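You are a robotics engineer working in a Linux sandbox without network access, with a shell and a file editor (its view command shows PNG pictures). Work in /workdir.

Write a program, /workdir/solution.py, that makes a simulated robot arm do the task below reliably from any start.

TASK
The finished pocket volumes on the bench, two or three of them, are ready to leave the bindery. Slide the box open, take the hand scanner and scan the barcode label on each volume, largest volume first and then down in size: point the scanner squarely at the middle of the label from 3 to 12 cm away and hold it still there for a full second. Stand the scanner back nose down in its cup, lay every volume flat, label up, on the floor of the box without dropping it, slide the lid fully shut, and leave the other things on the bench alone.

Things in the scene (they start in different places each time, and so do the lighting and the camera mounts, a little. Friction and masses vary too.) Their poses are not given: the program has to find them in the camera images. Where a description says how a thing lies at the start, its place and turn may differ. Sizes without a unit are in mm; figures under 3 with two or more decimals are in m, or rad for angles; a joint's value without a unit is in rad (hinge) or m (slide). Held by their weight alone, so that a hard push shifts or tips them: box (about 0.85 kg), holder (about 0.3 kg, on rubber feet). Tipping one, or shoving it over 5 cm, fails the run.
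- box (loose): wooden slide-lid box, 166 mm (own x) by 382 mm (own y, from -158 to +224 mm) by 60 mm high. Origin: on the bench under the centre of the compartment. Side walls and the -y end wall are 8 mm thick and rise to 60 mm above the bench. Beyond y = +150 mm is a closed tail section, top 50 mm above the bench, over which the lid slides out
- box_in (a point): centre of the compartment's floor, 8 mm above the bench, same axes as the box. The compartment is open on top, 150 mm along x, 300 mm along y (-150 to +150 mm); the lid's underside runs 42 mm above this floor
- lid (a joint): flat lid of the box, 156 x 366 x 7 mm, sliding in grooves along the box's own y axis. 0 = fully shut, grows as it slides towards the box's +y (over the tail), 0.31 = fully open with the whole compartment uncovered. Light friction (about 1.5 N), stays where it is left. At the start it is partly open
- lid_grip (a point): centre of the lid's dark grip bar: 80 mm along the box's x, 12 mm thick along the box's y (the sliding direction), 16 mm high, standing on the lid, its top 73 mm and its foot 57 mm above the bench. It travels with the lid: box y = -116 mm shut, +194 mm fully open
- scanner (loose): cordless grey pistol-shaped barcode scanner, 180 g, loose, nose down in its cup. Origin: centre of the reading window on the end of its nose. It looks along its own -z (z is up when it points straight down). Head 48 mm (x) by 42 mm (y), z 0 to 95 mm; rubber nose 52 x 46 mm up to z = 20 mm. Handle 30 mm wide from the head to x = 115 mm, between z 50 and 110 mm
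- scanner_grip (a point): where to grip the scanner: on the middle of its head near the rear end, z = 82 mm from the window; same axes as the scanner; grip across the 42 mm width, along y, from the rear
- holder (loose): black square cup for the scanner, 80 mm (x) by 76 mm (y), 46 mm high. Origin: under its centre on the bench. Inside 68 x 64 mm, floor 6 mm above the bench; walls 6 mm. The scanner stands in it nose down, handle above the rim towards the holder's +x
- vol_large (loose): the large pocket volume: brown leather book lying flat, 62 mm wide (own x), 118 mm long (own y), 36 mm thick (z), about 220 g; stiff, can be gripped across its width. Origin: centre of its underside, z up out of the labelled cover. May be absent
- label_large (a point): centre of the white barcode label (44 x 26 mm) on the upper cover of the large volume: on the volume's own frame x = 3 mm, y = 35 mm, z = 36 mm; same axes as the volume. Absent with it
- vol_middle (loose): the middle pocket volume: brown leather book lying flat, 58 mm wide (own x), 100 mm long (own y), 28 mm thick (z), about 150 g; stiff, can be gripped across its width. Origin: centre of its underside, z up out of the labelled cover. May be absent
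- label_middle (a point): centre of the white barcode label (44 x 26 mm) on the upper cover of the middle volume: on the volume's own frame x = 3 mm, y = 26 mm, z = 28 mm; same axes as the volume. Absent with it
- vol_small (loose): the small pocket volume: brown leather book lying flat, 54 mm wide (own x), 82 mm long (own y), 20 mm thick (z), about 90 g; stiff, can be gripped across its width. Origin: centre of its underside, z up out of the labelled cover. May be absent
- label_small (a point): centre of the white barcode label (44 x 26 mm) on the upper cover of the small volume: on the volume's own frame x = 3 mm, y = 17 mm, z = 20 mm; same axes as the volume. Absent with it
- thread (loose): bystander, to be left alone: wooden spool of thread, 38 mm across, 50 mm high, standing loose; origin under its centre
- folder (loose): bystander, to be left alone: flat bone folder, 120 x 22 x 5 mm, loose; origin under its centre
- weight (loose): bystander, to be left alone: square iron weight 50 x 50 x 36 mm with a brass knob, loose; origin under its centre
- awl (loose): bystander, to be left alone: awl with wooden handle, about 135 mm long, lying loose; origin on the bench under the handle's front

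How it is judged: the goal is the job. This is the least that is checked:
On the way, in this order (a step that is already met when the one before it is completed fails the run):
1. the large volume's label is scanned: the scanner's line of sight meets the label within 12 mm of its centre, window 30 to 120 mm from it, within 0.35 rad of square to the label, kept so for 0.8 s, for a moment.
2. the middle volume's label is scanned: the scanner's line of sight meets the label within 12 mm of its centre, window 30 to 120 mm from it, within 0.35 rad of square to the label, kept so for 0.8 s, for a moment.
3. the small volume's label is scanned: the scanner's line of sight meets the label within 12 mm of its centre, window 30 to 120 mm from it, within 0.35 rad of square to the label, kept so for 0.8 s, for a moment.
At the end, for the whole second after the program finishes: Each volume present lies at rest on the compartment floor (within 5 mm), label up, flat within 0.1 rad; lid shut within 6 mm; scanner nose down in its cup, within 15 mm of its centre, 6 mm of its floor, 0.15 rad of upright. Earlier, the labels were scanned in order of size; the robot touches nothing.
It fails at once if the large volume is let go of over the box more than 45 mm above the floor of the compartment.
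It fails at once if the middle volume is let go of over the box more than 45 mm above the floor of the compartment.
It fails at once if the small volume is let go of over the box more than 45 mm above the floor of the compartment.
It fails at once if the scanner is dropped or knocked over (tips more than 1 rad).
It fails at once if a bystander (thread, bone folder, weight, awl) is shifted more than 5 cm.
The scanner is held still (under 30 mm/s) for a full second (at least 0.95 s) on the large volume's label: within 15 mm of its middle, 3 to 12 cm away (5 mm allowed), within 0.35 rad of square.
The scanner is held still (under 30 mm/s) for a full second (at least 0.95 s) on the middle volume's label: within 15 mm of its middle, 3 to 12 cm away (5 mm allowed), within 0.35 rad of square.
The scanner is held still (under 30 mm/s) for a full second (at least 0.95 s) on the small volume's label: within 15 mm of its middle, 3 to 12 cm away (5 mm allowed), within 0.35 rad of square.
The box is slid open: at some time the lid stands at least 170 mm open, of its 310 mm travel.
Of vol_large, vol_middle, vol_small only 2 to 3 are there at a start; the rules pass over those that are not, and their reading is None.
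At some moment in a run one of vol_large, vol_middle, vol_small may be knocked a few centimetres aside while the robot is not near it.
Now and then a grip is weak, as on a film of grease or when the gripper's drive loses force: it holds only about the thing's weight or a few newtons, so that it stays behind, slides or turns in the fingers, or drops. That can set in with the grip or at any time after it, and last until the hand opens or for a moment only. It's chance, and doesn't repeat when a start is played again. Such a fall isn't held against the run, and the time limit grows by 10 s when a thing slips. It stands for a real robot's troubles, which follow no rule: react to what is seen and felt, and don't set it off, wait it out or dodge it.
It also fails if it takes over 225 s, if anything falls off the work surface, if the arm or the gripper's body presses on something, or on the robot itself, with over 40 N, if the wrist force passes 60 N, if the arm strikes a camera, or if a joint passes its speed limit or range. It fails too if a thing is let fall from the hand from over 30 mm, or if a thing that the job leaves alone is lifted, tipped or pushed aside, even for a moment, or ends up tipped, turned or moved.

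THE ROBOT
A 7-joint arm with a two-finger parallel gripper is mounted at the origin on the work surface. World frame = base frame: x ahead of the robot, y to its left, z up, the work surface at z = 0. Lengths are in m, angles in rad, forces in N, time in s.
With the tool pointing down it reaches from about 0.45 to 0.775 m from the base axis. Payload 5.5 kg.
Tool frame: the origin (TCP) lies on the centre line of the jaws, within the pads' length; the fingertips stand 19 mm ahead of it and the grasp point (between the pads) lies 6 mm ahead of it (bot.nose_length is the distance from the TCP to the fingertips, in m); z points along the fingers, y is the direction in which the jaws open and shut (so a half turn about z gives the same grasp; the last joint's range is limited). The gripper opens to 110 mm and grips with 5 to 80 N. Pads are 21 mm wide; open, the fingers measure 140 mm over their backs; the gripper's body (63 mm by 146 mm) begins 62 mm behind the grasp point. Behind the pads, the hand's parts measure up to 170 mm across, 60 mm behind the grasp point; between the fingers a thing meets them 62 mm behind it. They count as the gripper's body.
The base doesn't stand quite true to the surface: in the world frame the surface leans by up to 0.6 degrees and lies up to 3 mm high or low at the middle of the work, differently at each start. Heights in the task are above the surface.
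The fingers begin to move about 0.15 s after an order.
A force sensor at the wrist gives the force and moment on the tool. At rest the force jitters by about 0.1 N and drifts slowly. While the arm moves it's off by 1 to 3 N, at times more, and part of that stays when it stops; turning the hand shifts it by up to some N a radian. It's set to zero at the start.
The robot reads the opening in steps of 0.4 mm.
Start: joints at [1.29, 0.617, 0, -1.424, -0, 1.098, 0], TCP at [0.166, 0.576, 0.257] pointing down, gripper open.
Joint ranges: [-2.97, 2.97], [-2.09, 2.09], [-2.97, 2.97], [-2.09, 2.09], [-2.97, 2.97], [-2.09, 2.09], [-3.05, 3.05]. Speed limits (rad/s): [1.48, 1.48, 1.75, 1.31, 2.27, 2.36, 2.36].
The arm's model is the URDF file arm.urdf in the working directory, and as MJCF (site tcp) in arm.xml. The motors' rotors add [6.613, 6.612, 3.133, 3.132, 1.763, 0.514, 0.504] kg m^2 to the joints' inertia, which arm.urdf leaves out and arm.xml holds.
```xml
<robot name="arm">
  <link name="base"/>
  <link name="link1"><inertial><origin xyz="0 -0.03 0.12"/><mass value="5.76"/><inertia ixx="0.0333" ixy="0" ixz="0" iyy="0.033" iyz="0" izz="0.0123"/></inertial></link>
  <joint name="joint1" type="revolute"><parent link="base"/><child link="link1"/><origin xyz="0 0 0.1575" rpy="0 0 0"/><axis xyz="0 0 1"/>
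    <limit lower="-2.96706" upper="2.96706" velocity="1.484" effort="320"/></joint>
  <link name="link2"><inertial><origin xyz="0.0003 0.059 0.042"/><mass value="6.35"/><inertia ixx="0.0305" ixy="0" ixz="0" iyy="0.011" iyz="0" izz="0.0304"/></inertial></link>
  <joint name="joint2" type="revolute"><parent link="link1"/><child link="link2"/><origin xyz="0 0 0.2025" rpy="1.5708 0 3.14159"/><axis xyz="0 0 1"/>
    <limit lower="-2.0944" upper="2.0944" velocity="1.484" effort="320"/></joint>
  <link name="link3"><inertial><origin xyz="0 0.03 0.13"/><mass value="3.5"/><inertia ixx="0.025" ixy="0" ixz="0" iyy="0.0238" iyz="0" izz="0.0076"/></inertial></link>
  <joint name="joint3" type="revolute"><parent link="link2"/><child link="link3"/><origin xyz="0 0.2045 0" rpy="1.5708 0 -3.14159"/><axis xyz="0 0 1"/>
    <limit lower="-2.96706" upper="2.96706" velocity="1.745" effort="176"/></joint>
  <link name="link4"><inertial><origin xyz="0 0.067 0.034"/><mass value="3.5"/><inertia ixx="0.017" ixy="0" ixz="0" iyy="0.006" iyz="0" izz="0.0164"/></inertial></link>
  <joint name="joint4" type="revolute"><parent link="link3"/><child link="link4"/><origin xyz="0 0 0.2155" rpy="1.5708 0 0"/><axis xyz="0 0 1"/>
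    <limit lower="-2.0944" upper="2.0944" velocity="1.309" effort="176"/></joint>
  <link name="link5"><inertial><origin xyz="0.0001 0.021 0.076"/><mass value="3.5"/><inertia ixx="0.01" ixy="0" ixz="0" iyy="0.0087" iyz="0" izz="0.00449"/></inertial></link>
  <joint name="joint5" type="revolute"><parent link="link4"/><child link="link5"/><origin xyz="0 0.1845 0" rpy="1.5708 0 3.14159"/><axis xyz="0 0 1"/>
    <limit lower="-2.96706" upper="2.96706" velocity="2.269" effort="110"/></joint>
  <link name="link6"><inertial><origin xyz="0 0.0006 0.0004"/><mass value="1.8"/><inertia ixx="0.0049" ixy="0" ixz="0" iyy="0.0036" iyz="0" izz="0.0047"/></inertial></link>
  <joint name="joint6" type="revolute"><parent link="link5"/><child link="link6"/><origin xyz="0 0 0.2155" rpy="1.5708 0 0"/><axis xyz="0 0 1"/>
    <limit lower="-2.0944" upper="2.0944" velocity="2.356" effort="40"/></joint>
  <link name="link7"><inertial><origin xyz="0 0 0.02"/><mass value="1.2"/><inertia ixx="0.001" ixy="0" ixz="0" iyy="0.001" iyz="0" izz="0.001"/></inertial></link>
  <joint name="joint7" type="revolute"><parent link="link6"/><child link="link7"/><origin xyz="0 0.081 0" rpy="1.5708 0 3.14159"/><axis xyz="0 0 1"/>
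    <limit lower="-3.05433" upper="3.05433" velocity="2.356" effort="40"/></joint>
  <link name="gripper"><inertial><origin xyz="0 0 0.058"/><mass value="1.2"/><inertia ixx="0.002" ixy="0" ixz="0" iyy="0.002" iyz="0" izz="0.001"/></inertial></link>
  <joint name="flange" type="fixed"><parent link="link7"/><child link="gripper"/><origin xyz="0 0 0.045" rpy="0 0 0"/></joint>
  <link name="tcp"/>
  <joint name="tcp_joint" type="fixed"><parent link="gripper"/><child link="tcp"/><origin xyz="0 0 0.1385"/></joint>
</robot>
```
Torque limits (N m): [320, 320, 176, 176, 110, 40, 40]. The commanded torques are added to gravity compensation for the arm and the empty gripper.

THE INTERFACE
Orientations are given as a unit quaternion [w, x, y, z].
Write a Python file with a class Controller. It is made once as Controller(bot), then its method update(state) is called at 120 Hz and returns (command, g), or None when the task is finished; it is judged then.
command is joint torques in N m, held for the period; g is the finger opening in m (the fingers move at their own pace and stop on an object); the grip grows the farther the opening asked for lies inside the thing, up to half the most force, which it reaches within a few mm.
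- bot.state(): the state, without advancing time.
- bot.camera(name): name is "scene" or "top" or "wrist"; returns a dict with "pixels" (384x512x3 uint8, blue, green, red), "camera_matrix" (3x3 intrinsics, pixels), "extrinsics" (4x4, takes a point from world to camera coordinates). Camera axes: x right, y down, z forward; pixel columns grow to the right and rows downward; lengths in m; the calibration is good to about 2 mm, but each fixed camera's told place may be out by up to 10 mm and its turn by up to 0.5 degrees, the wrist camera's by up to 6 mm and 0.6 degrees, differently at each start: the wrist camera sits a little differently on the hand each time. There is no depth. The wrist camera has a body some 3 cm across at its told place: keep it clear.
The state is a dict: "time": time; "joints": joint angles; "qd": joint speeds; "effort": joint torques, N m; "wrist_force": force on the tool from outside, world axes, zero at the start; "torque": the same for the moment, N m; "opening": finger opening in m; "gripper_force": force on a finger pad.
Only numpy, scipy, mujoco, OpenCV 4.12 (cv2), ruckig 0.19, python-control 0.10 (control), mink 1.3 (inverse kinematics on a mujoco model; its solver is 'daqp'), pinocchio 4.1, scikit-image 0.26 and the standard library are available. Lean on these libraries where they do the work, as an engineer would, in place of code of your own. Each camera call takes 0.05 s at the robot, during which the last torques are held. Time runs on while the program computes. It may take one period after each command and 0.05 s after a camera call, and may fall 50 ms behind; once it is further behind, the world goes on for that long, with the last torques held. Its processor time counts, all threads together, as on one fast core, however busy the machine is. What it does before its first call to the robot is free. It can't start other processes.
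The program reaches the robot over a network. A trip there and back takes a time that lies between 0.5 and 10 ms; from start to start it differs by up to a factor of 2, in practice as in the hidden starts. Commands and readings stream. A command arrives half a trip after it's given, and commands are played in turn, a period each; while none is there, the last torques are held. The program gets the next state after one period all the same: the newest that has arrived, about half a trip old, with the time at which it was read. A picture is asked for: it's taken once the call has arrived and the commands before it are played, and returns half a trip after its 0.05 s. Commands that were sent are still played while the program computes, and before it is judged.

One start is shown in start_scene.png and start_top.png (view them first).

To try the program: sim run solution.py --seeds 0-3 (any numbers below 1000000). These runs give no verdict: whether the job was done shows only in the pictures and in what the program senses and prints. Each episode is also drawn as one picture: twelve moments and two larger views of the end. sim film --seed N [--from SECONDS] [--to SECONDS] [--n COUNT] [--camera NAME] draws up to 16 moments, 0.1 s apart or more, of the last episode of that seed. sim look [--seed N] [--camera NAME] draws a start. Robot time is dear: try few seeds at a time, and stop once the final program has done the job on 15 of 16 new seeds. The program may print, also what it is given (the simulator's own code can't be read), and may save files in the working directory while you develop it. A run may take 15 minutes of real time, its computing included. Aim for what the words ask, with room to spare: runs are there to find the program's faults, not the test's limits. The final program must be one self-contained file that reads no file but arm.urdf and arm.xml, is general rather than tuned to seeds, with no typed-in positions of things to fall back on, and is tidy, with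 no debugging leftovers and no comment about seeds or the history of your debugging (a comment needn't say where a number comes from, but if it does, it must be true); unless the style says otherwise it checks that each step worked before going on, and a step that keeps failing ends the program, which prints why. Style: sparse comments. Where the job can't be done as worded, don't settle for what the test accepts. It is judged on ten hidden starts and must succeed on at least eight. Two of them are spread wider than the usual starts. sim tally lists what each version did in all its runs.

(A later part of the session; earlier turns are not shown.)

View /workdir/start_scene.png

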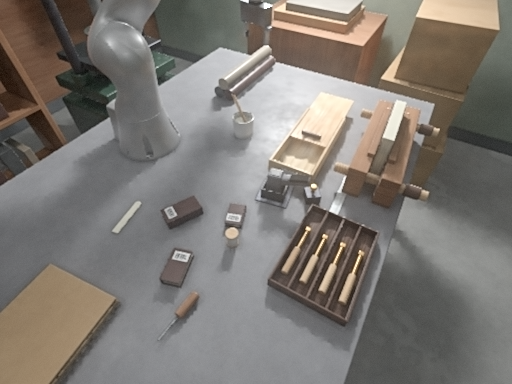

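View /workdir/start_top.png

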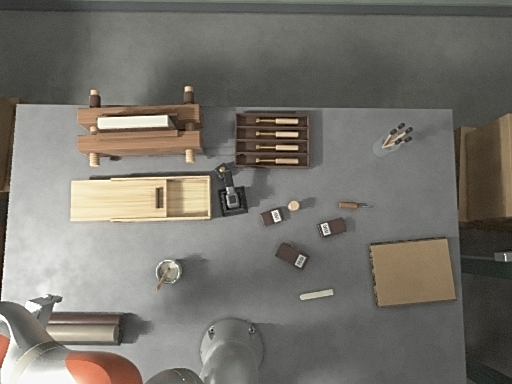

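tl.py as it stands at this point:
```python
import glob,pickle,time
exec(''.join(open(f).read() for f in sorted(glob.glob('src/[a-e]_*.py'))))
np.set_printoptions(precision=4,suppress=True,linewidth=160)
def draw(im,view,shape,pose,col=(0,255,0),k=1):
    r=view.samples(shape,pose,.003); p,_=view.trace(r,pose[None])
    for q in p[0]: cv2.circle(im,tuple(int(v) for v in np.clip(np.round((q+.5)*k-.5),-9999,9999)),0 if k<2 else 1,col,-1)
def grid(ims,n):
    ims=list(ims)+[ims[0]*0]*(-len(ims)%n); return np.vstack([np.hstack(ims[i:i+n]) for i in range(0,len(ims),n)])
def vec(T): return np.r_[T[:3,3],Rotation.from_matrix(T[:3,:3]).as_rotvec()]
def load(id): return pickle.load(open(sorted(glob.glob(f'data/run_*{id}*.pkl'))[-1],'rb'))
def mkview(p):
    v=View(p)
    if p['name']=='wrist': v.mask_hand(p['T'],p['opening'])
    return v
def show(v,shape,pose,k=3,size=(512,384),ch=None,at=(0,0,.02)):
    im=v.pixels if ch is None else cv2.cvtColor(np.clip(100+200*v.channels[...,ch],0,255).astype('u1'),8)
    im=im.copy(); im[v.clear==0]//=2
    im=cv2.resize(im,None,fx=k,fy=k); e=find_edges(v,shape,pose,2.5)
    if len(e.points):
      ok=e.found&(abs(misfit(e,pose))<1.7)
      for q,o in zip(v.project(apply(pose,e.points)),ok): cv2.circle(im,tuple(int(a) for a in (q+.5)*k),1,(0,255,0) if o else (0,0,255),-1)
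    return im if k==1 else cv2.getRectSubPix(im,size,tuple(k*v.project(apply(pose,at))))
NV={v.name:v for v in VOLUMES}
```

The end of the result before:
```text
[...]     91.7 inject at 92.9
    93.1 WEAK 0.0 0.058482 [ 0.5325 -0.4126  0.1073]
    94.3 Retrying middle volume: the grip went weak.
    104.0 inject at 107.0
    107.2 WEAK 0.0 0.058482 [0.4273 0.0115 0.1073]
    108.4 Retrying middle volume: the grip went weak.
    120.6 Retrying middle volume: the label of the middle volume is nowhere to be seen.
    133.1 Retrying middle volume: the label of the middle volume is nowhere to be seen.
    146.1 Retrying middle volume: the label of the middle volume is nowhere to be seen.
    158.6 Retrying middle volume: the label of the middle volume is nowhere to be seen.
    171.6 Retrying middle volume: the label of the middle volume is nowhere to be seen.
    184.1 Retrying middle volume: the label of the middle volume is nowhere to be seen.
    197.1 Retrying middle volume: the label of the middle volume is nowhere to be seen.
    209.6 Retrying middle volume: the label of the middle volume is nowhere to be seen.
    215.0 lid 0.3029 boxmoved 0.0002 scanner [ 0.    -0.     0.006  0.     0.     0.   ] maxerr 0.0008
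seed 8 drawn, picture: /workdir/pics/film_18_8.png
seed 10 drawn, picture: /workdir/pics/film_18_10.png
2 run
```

```bash
cd /workdir; grep -v -e plan_carry -e fit_stray data/run_217916_3121.txt | sed 's/array//g;s/  */ /g' | awk '$1>10 && ($1<95 || $1>157)'; head -20 data/run_218038_4483.txt| sed 's/array//g;s/  */ /g' | tail -10; grep snap data/run_218038_4483.txt | awk '$1>105 && $1<121'; sim film --seed 7 --from 29.8 --to 53.4 --n 12
```

View /workdir/pics/film_16_7.png

```text
10.6 snap 4 wrist
10.6 identify ('middle volume', ([ 0.3706, -0.3207, 0.0035, -0.0014, 0.002 , -2.8448]), 0.98) cpu 0.02
10.7 calibrate (([-0.0008, -0.0022, 0.0036, 0.0029, 0.0007, 0.0026]), ([ 0.3709, -0.3238, 0.0037, -0.0121, -0.0043, -2.85 ]), 1.0) cpu 0.02
12.8 snap 5 wrist
12.8 identify ('middle volume', ([ 0.3699, -0.3239, 0.0009, -0.003 , -0.0007, -2.8466]), 0.96) cpu 0.02
14.0 snap 6 wrist
15.8 snap 7 wrist
15.8 identify ('large volume', ([ 0.4618, -0.1466, 0.0027, -0.0015, 0.0016, -0.2474]), 0.97) cpu 0.02
17.1 snap 8 wrist
17.2 Retrying survey: two views of the large volume disagree.
19.9 snap 9 top
22.8 snap 10 wrist
22.8 identify ('large volume', ([ 0.4751, -0.0871, 0.0022, -0.002 , 0.0009, -0.252 ]), 0.97) cpu 0.02
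24.0 snap 11 wrist
25.4 snap 12 wrist
25.4 identify ('middle volume', ([ 0.3703, -0.3242, 0.0008, -0.0011, -0.0004, -2.8514]), 1.0) cpu 0.02
26.6 snap 13 wrist
28.9 snap 14 wrist
30.0 snap 15 wrist
30.0 search (3, ([ 0.6295, -0.1735, 0.0025, 0. , 0. , 0.1273]), 0.96) cpu 0.04
30.1 search (5, ([ 0.6283, -0.1764, 0.0062, 0.0014, -0.0036, 0.0761]), 0.9) cpu 0.04
30.2 plan_scanner_grip (0.0, ([ 0.008, 0. , 0.08 , 0. , -0. , 0. ]), 0.042) cpu 0.00
33.4 inject at 35.9
36.1 WEAK 0.0 0.042237 [ 0.5049 -0.1318 0.1631]
36.1 release [ 0.4969 -0.1328 0.0831 0. 0. 0.1273] [ 0.1207 -0.1345 -0.401 ]
36.9 Retrying scan: the grip went weak.
38.1 snap 16 wrist
39.2 snap 17 wrist
40.9 snap 18 wrist
43.0 plan_scanner_grip (1.5, ([ 0.0046, 0. , 0.079 , 0. , -0.6 , 0. ]), 0.042) cpu 0.01
47.0 plan_standing [ 0.5708 -0.0708 0.0031 -0. -0. 0.5236] cpu 0.02
49.1 WEAK 23.8 0.041876 [ 0.5771 -0.0821 0.1669]
53.6 release [ 0.5708 -0.0708 0.0047 0. 0. 0.5236] [-1.1515 -0.4223 3.1157]
57.5 snap 19 wrist
58.7 snap 20 wrist
60.3 snap 21 wrist
60.7 plan_scanner_grip (0.0, ([ 0.008, 0. , 0.08 , 0. , -0. , 0. ]), 0.042) cpu 0.01
65.0 inject at 69.5
67.1 snap 22 wrist
67.1 fit_in_hand (([-0.0009, -0.0004, 0.0001, -0. , -0.0149, -0.0052]), 0.89) cpu 0.01
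67.1 identify ('large volume', ([ 0.4736, -0.0891, 0.0021, -0.0003, 0.0001, -0.3245]), 0.84) cpu 0.01
69.7 release [ 0.4876 -0.0568 0.0881 -0.0003 0.0002 0.1273] [ 0.0812 0.0647 -1.3439]
70.5 Retrying scan: the grip went weak.
72.1 snap 23 wrist
73.2 snap 24 wrist
75.0 snap 25 wrist
91.8 Retrying scan: the scanner's outline was not found.
93.3 snap 26 wrist
94.5 snap 27 wrist
157.4 Retrying scan: the scanner's outline was not found.
160.2 snap 35 wrist
161.3 snap 36 wrist
163.1 snap 37 wrist
169.9 plan_scanner_grip (5.81, ([ 0. , 0.0104, 0.039 , -0.8176, 0.8176, 1.4116]), 0.05) cpu 0.01
174.7 plan_standing [ 0.4468 -0.1996 0.0031 0. -0. -1.0472] cpu 0.03
179.1 release [ 0.4468 -0.1996 0.0104 0. 0. -1.0472] [ 0.3336 0.0273 -1.1641]
182.8 snap 38 wrist
183.9 snap 39 wrist
185.7 snap 40 wrist
187.4 plan_scanner_grip (0.47, ([ 0.0062, 0. , 0.0797, 0. , -0.3 , 0. ]), 0.042) cpu 0.01
191.2 plan_standing [ 0.6238 -0.3458 0.0031 0. 0. -0.5236] cpu 0.02
196.0 release [ 0.6238 -0.3459 0.0006 0. 0. -0.5236] [-1.2386 0.3825 1.2556]
199.5 snap 41 wrist
200.9 snap 42 wrist
203.4 snap 43 wrist
203.7 plan_scanner_grip (0.0, ([ 0.008, 0. , 0.08 , 0. , -0. , 0. ]), 0.042) cpu 0.01
207.9 inject at 209.9
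210.0 WEAK 0.0 0.042237 [ 0.5339 -0.1695 0.1631]
210.2 release [ 0.516 -0.1572 0.0831 0. 0. 0.0485] [0.2924 0.5131 0.0385]
211.1 Retrying scan: the grip went weak.
212.2 snap 44 wrist
213.4 snap 45 wrist
215.0 lid 0.1800 boxmoved 0.0000 scanner [-0.1105 0.0305 0.0006 0. 0. -0.0788] maxerr 0.0038
215.0 large volume [-0.0233 -0.3471 0.0021 -0.0003 0.0001 -0.3245]
215.0 middle volume [-0.126 -0.5819 0.0028 -0. -0. -2.852 ]
12.6 snap 5 wrist
12.6 identify ('middle volume', ([ 0.4909, -0.4264, -0.0003, 0.0006, 0.0001, 1.2291]), 0.99) cpu 0.02
13.8 snap 6 wrist
14.0 Retrying survey: two views of the middle volume disagree.
17.2 snap 7 top
20.4 snap 8 wrist
20.4 identify ('large volume', ([ 0.5863, -0.2593, -0.0005, -0.0021, 0.0005, -0.4268]), 1.0) cpu 0.02
21.7 snap 9 wrist
23.0 snap 10 wrist
23.0 identify ('middle volume', ([ 0.5345, -0.4344, -0.0011, -0.0005, 0.0008, 1.2278]), 0.99) cpu 0.02
109.4 snap 31 wrist
110.6 snap 32 wrist
112.6 snap 33 top
115.3 snap 34 wrist
118.7 snap 35 wrist
120.5 snap 36 wrist
picture: /workdir/pics/part_0_7.png
```

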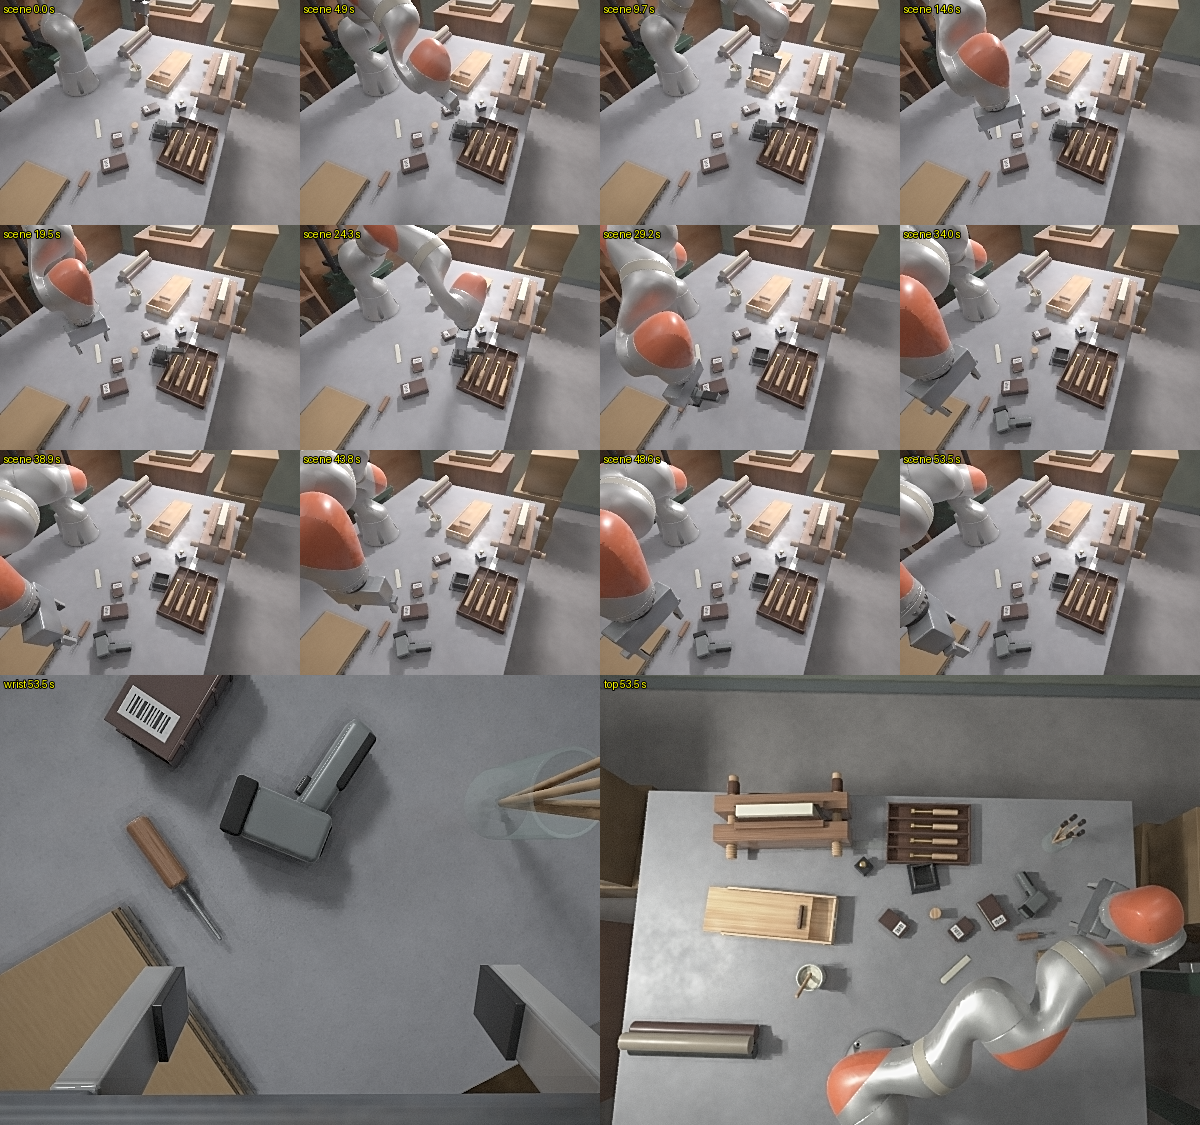

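```bash
cd /workdir; sim film --seed 7 --from 51.2 --to 53.49 --n 12 --camera top; cat > t10.py <<'EOF'
from tl import *
A=load('217916_3121')[1]; B=load('218038_4483')[1]; C=load('218038_4109')[1]
cv2.imwrite('z.png',grid([A[i]['pixels'] for i in (16,23,25,35,38,44)]+[B[i]['pixels'] for i in (31,33)]+[C[-1]['pixels']],3))
class Bot:
    def state(s): return dict(joints=np.zeros(7),time=0.,wrist_force=np.zeros(3))
a=Arm(Bot()); rng=np.random.default_rng(0)
def vp(p,spin=0,**k):
    h=viewpoint(p,spin+rng.choice([0,.7,-.7]),**k); return within_reach(at_height(h,max(h[2,3],.165+.07*tilt_of(h@DOWN))))
H=[dict(aim=(-.04,-.045)),dict(aim=(-.04,.075)),dict(spin=1.,lean=(.25,.2)),dict(spin=1.3,lean=(.35,0),aim=(-.03,.08)),dict(spin=-1.3,lean=(-.35,0),aim=(-.03,-.06)),dict(lean=(0,.35),aim=(-.08,0))]
R=[]
for i in range(600):
    r=rng.uniform(.36,.82); p=np.array([r*.8,-r*.6,.04]); so=rng.choice([.17,.24,.3]); s,g=[vp(p,standoff=so,**H[rng.integers(6)]) for _ in 'ab']
    if not(reachable(s) and reachable(g)): print('unreach',r,so); continue
    a.joints=joints_for(s); v=ac=0; z=1; t0=a.state['time']
    for _ in a.move(g): a.state['time']+=1/120; v=max(v,np.max(abs(a.rates)/JOINT_SPEED)); ac=max(ac,np.max(abs(a.accelerations)/JOINT_SPEED)); z=min(z,a.pose()[2,3])
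    R.append((v,ac,z,a.state['time']-t0,r,all(map(reachable,route(s,g)))))
R=np.array(R); print(R[np.argsort(-R[:,1])[:6]],R.max(0),R.min(0),R[:,5].mean())
EOF
python t10.py; ls -t pics | head -1
```

View /workdir/z.png

```text
picture: /workdir/pics/part_1_7.png
[[0.6994 2.0868 0.2982 1.4167 0.7928 1.    ]
 [0.6939 2.0795 0.2545 1.     0.7743 1.    ]
 [0.6982 2.066  0.2972 1.05   0.8125 1.    ]
 [0.6982 2.0592 0.2549 1.     0.7827 1.    ]
 [0.6987 2.0414 0.1895 1.2917 0.3859 1.    ]
 [0.697  2.0413 0.2978 1.0917 0.7999 1.    ]] [0.7001 2.0868 0.3444 3.4833 0.8186 1.    ] [0.     0.0009 0.1895 0.1667 0.3601 1.    ] 1.0
part_1_7.png
```

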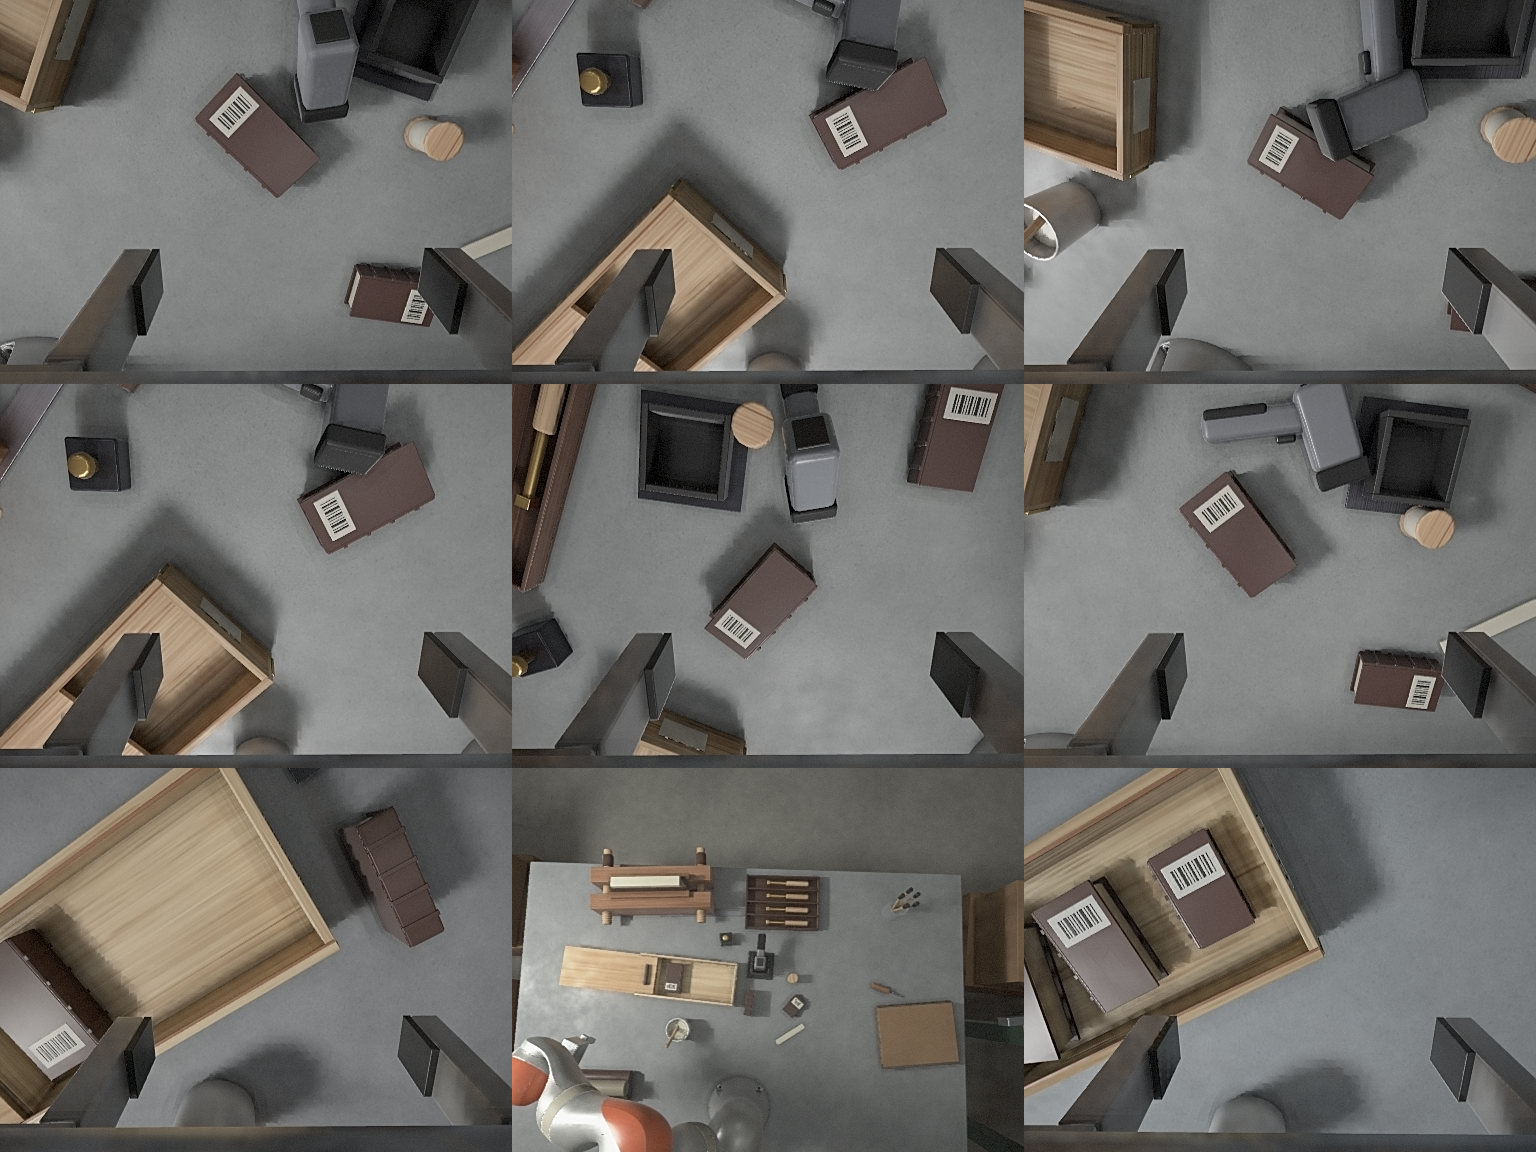

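View /workdir/pics/part_1_7.png

```bash
cd /workdir; cat > gaps.py <<'EOF'
from tl import *
import sys
for f in sorted(glob.glob('data/run_*.pkl'))[-int(sys.argv[1]):]:
    L=pickle.load(open(f,'rb'))[0]; dt=np.diff(L[:,0]); sp=np.linalg.norm(np.diff(L[:,1:4],axis=0),axis=1)/np.maximum(dt,1e-3)
    print(f,'maxgap %.2f'%dt.max(),'zero',(dt<1e-4).sum(),[(round(L[i,0],1).item(),round(dt[i],3).item(),round(sp[i],2).item()) for i in np.flatnonzero((dt>.02)&(sp>.012))][:8], 'err',[(round(L[i,0],1).item(),round(L[i,-1]*1e3,1).item()) for i in [L[:,-1].argmax()]])
EOF
python gaps.py 12
```

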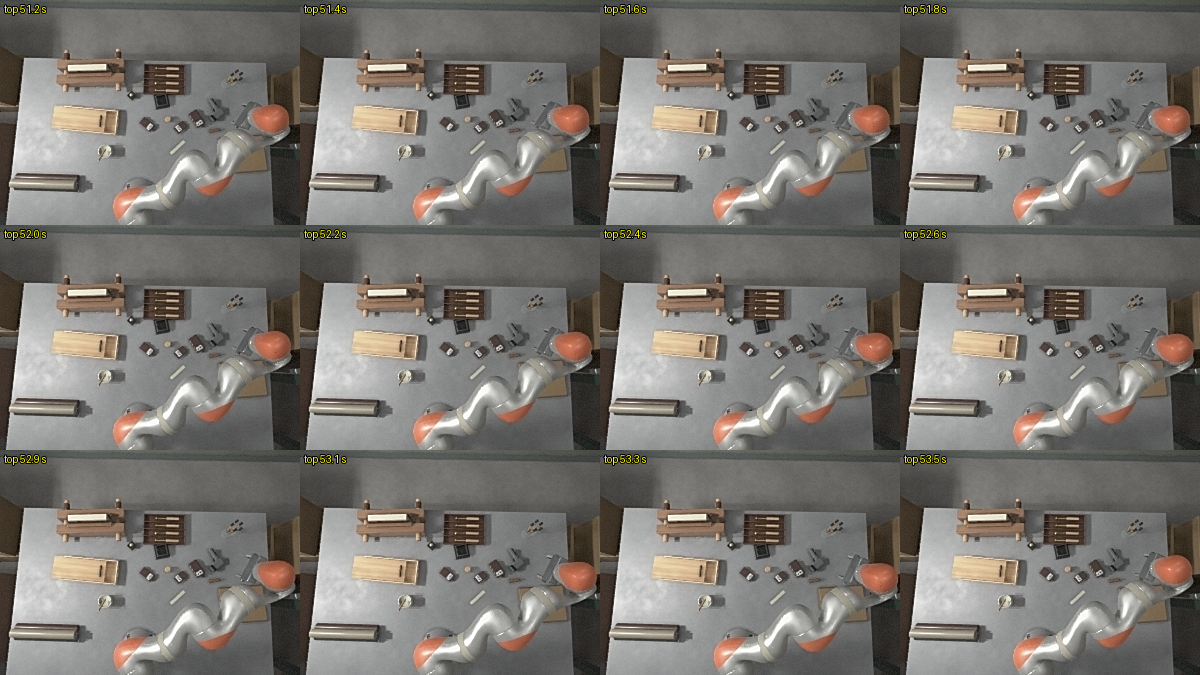

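```text
data/run_215907_7475.pkl maxgap 0.27 zero 0 [] err [(202.0, 2.4)]
data/run_217255_5708.pkl maxgap 0.21 zero 0 [] err [(156.8, 7.1)]
data/run_217255_7125.pkl maxgap 0.21 zero 0 [] err [(28.3, 3.5)]
data/run_217255_7215.pkl maxgap 0.21 zero 0 [] err [(29.2, 2.5)]
data/run_217255_7475.pkl maxgap 0.21 zero 0 [] err [(143.0, 1.3)]
data/run_217762_5708.pkl maxgap 0.21 zero 0 [] err [(109.5, 1.1)]
data/run_217762_7125.pkl maxgap 0.21 zero 0 [] err [(126.4, 2.4)]
data/run_217762_7215.pkl maxgap 0.21 zero 0 [] err [(132.4, 1.1)]
data/run_217763_7189.pkl maxgap 0.20 zero 0 [] err [(138.6, 2.8)]
data/run_217916_3121.pkl maxgap 0.23 zero 0 [(76.8, 0.183, 0.01), (79.3, 0.192, 0.02), (80.8, 0.167, 0.02), (82.2, 0.175, 0.02), (83.2, 0.183, 0.01), (84.7, 0.167, 0.01), (86.1, 0.175, 0.02), (87.6, 0.175, 0.02)] err [(89.2, 3.8)]
data/run_218038_4109.pkl maxgap 0.20 zero 0 [] err [(28.2, 0.8)]
data/run_218038_4483.pkl maxgap 0.22 zero 0 [] err [(17.7, 0.8)]
```

View /workdir/pics/part_2_7.png

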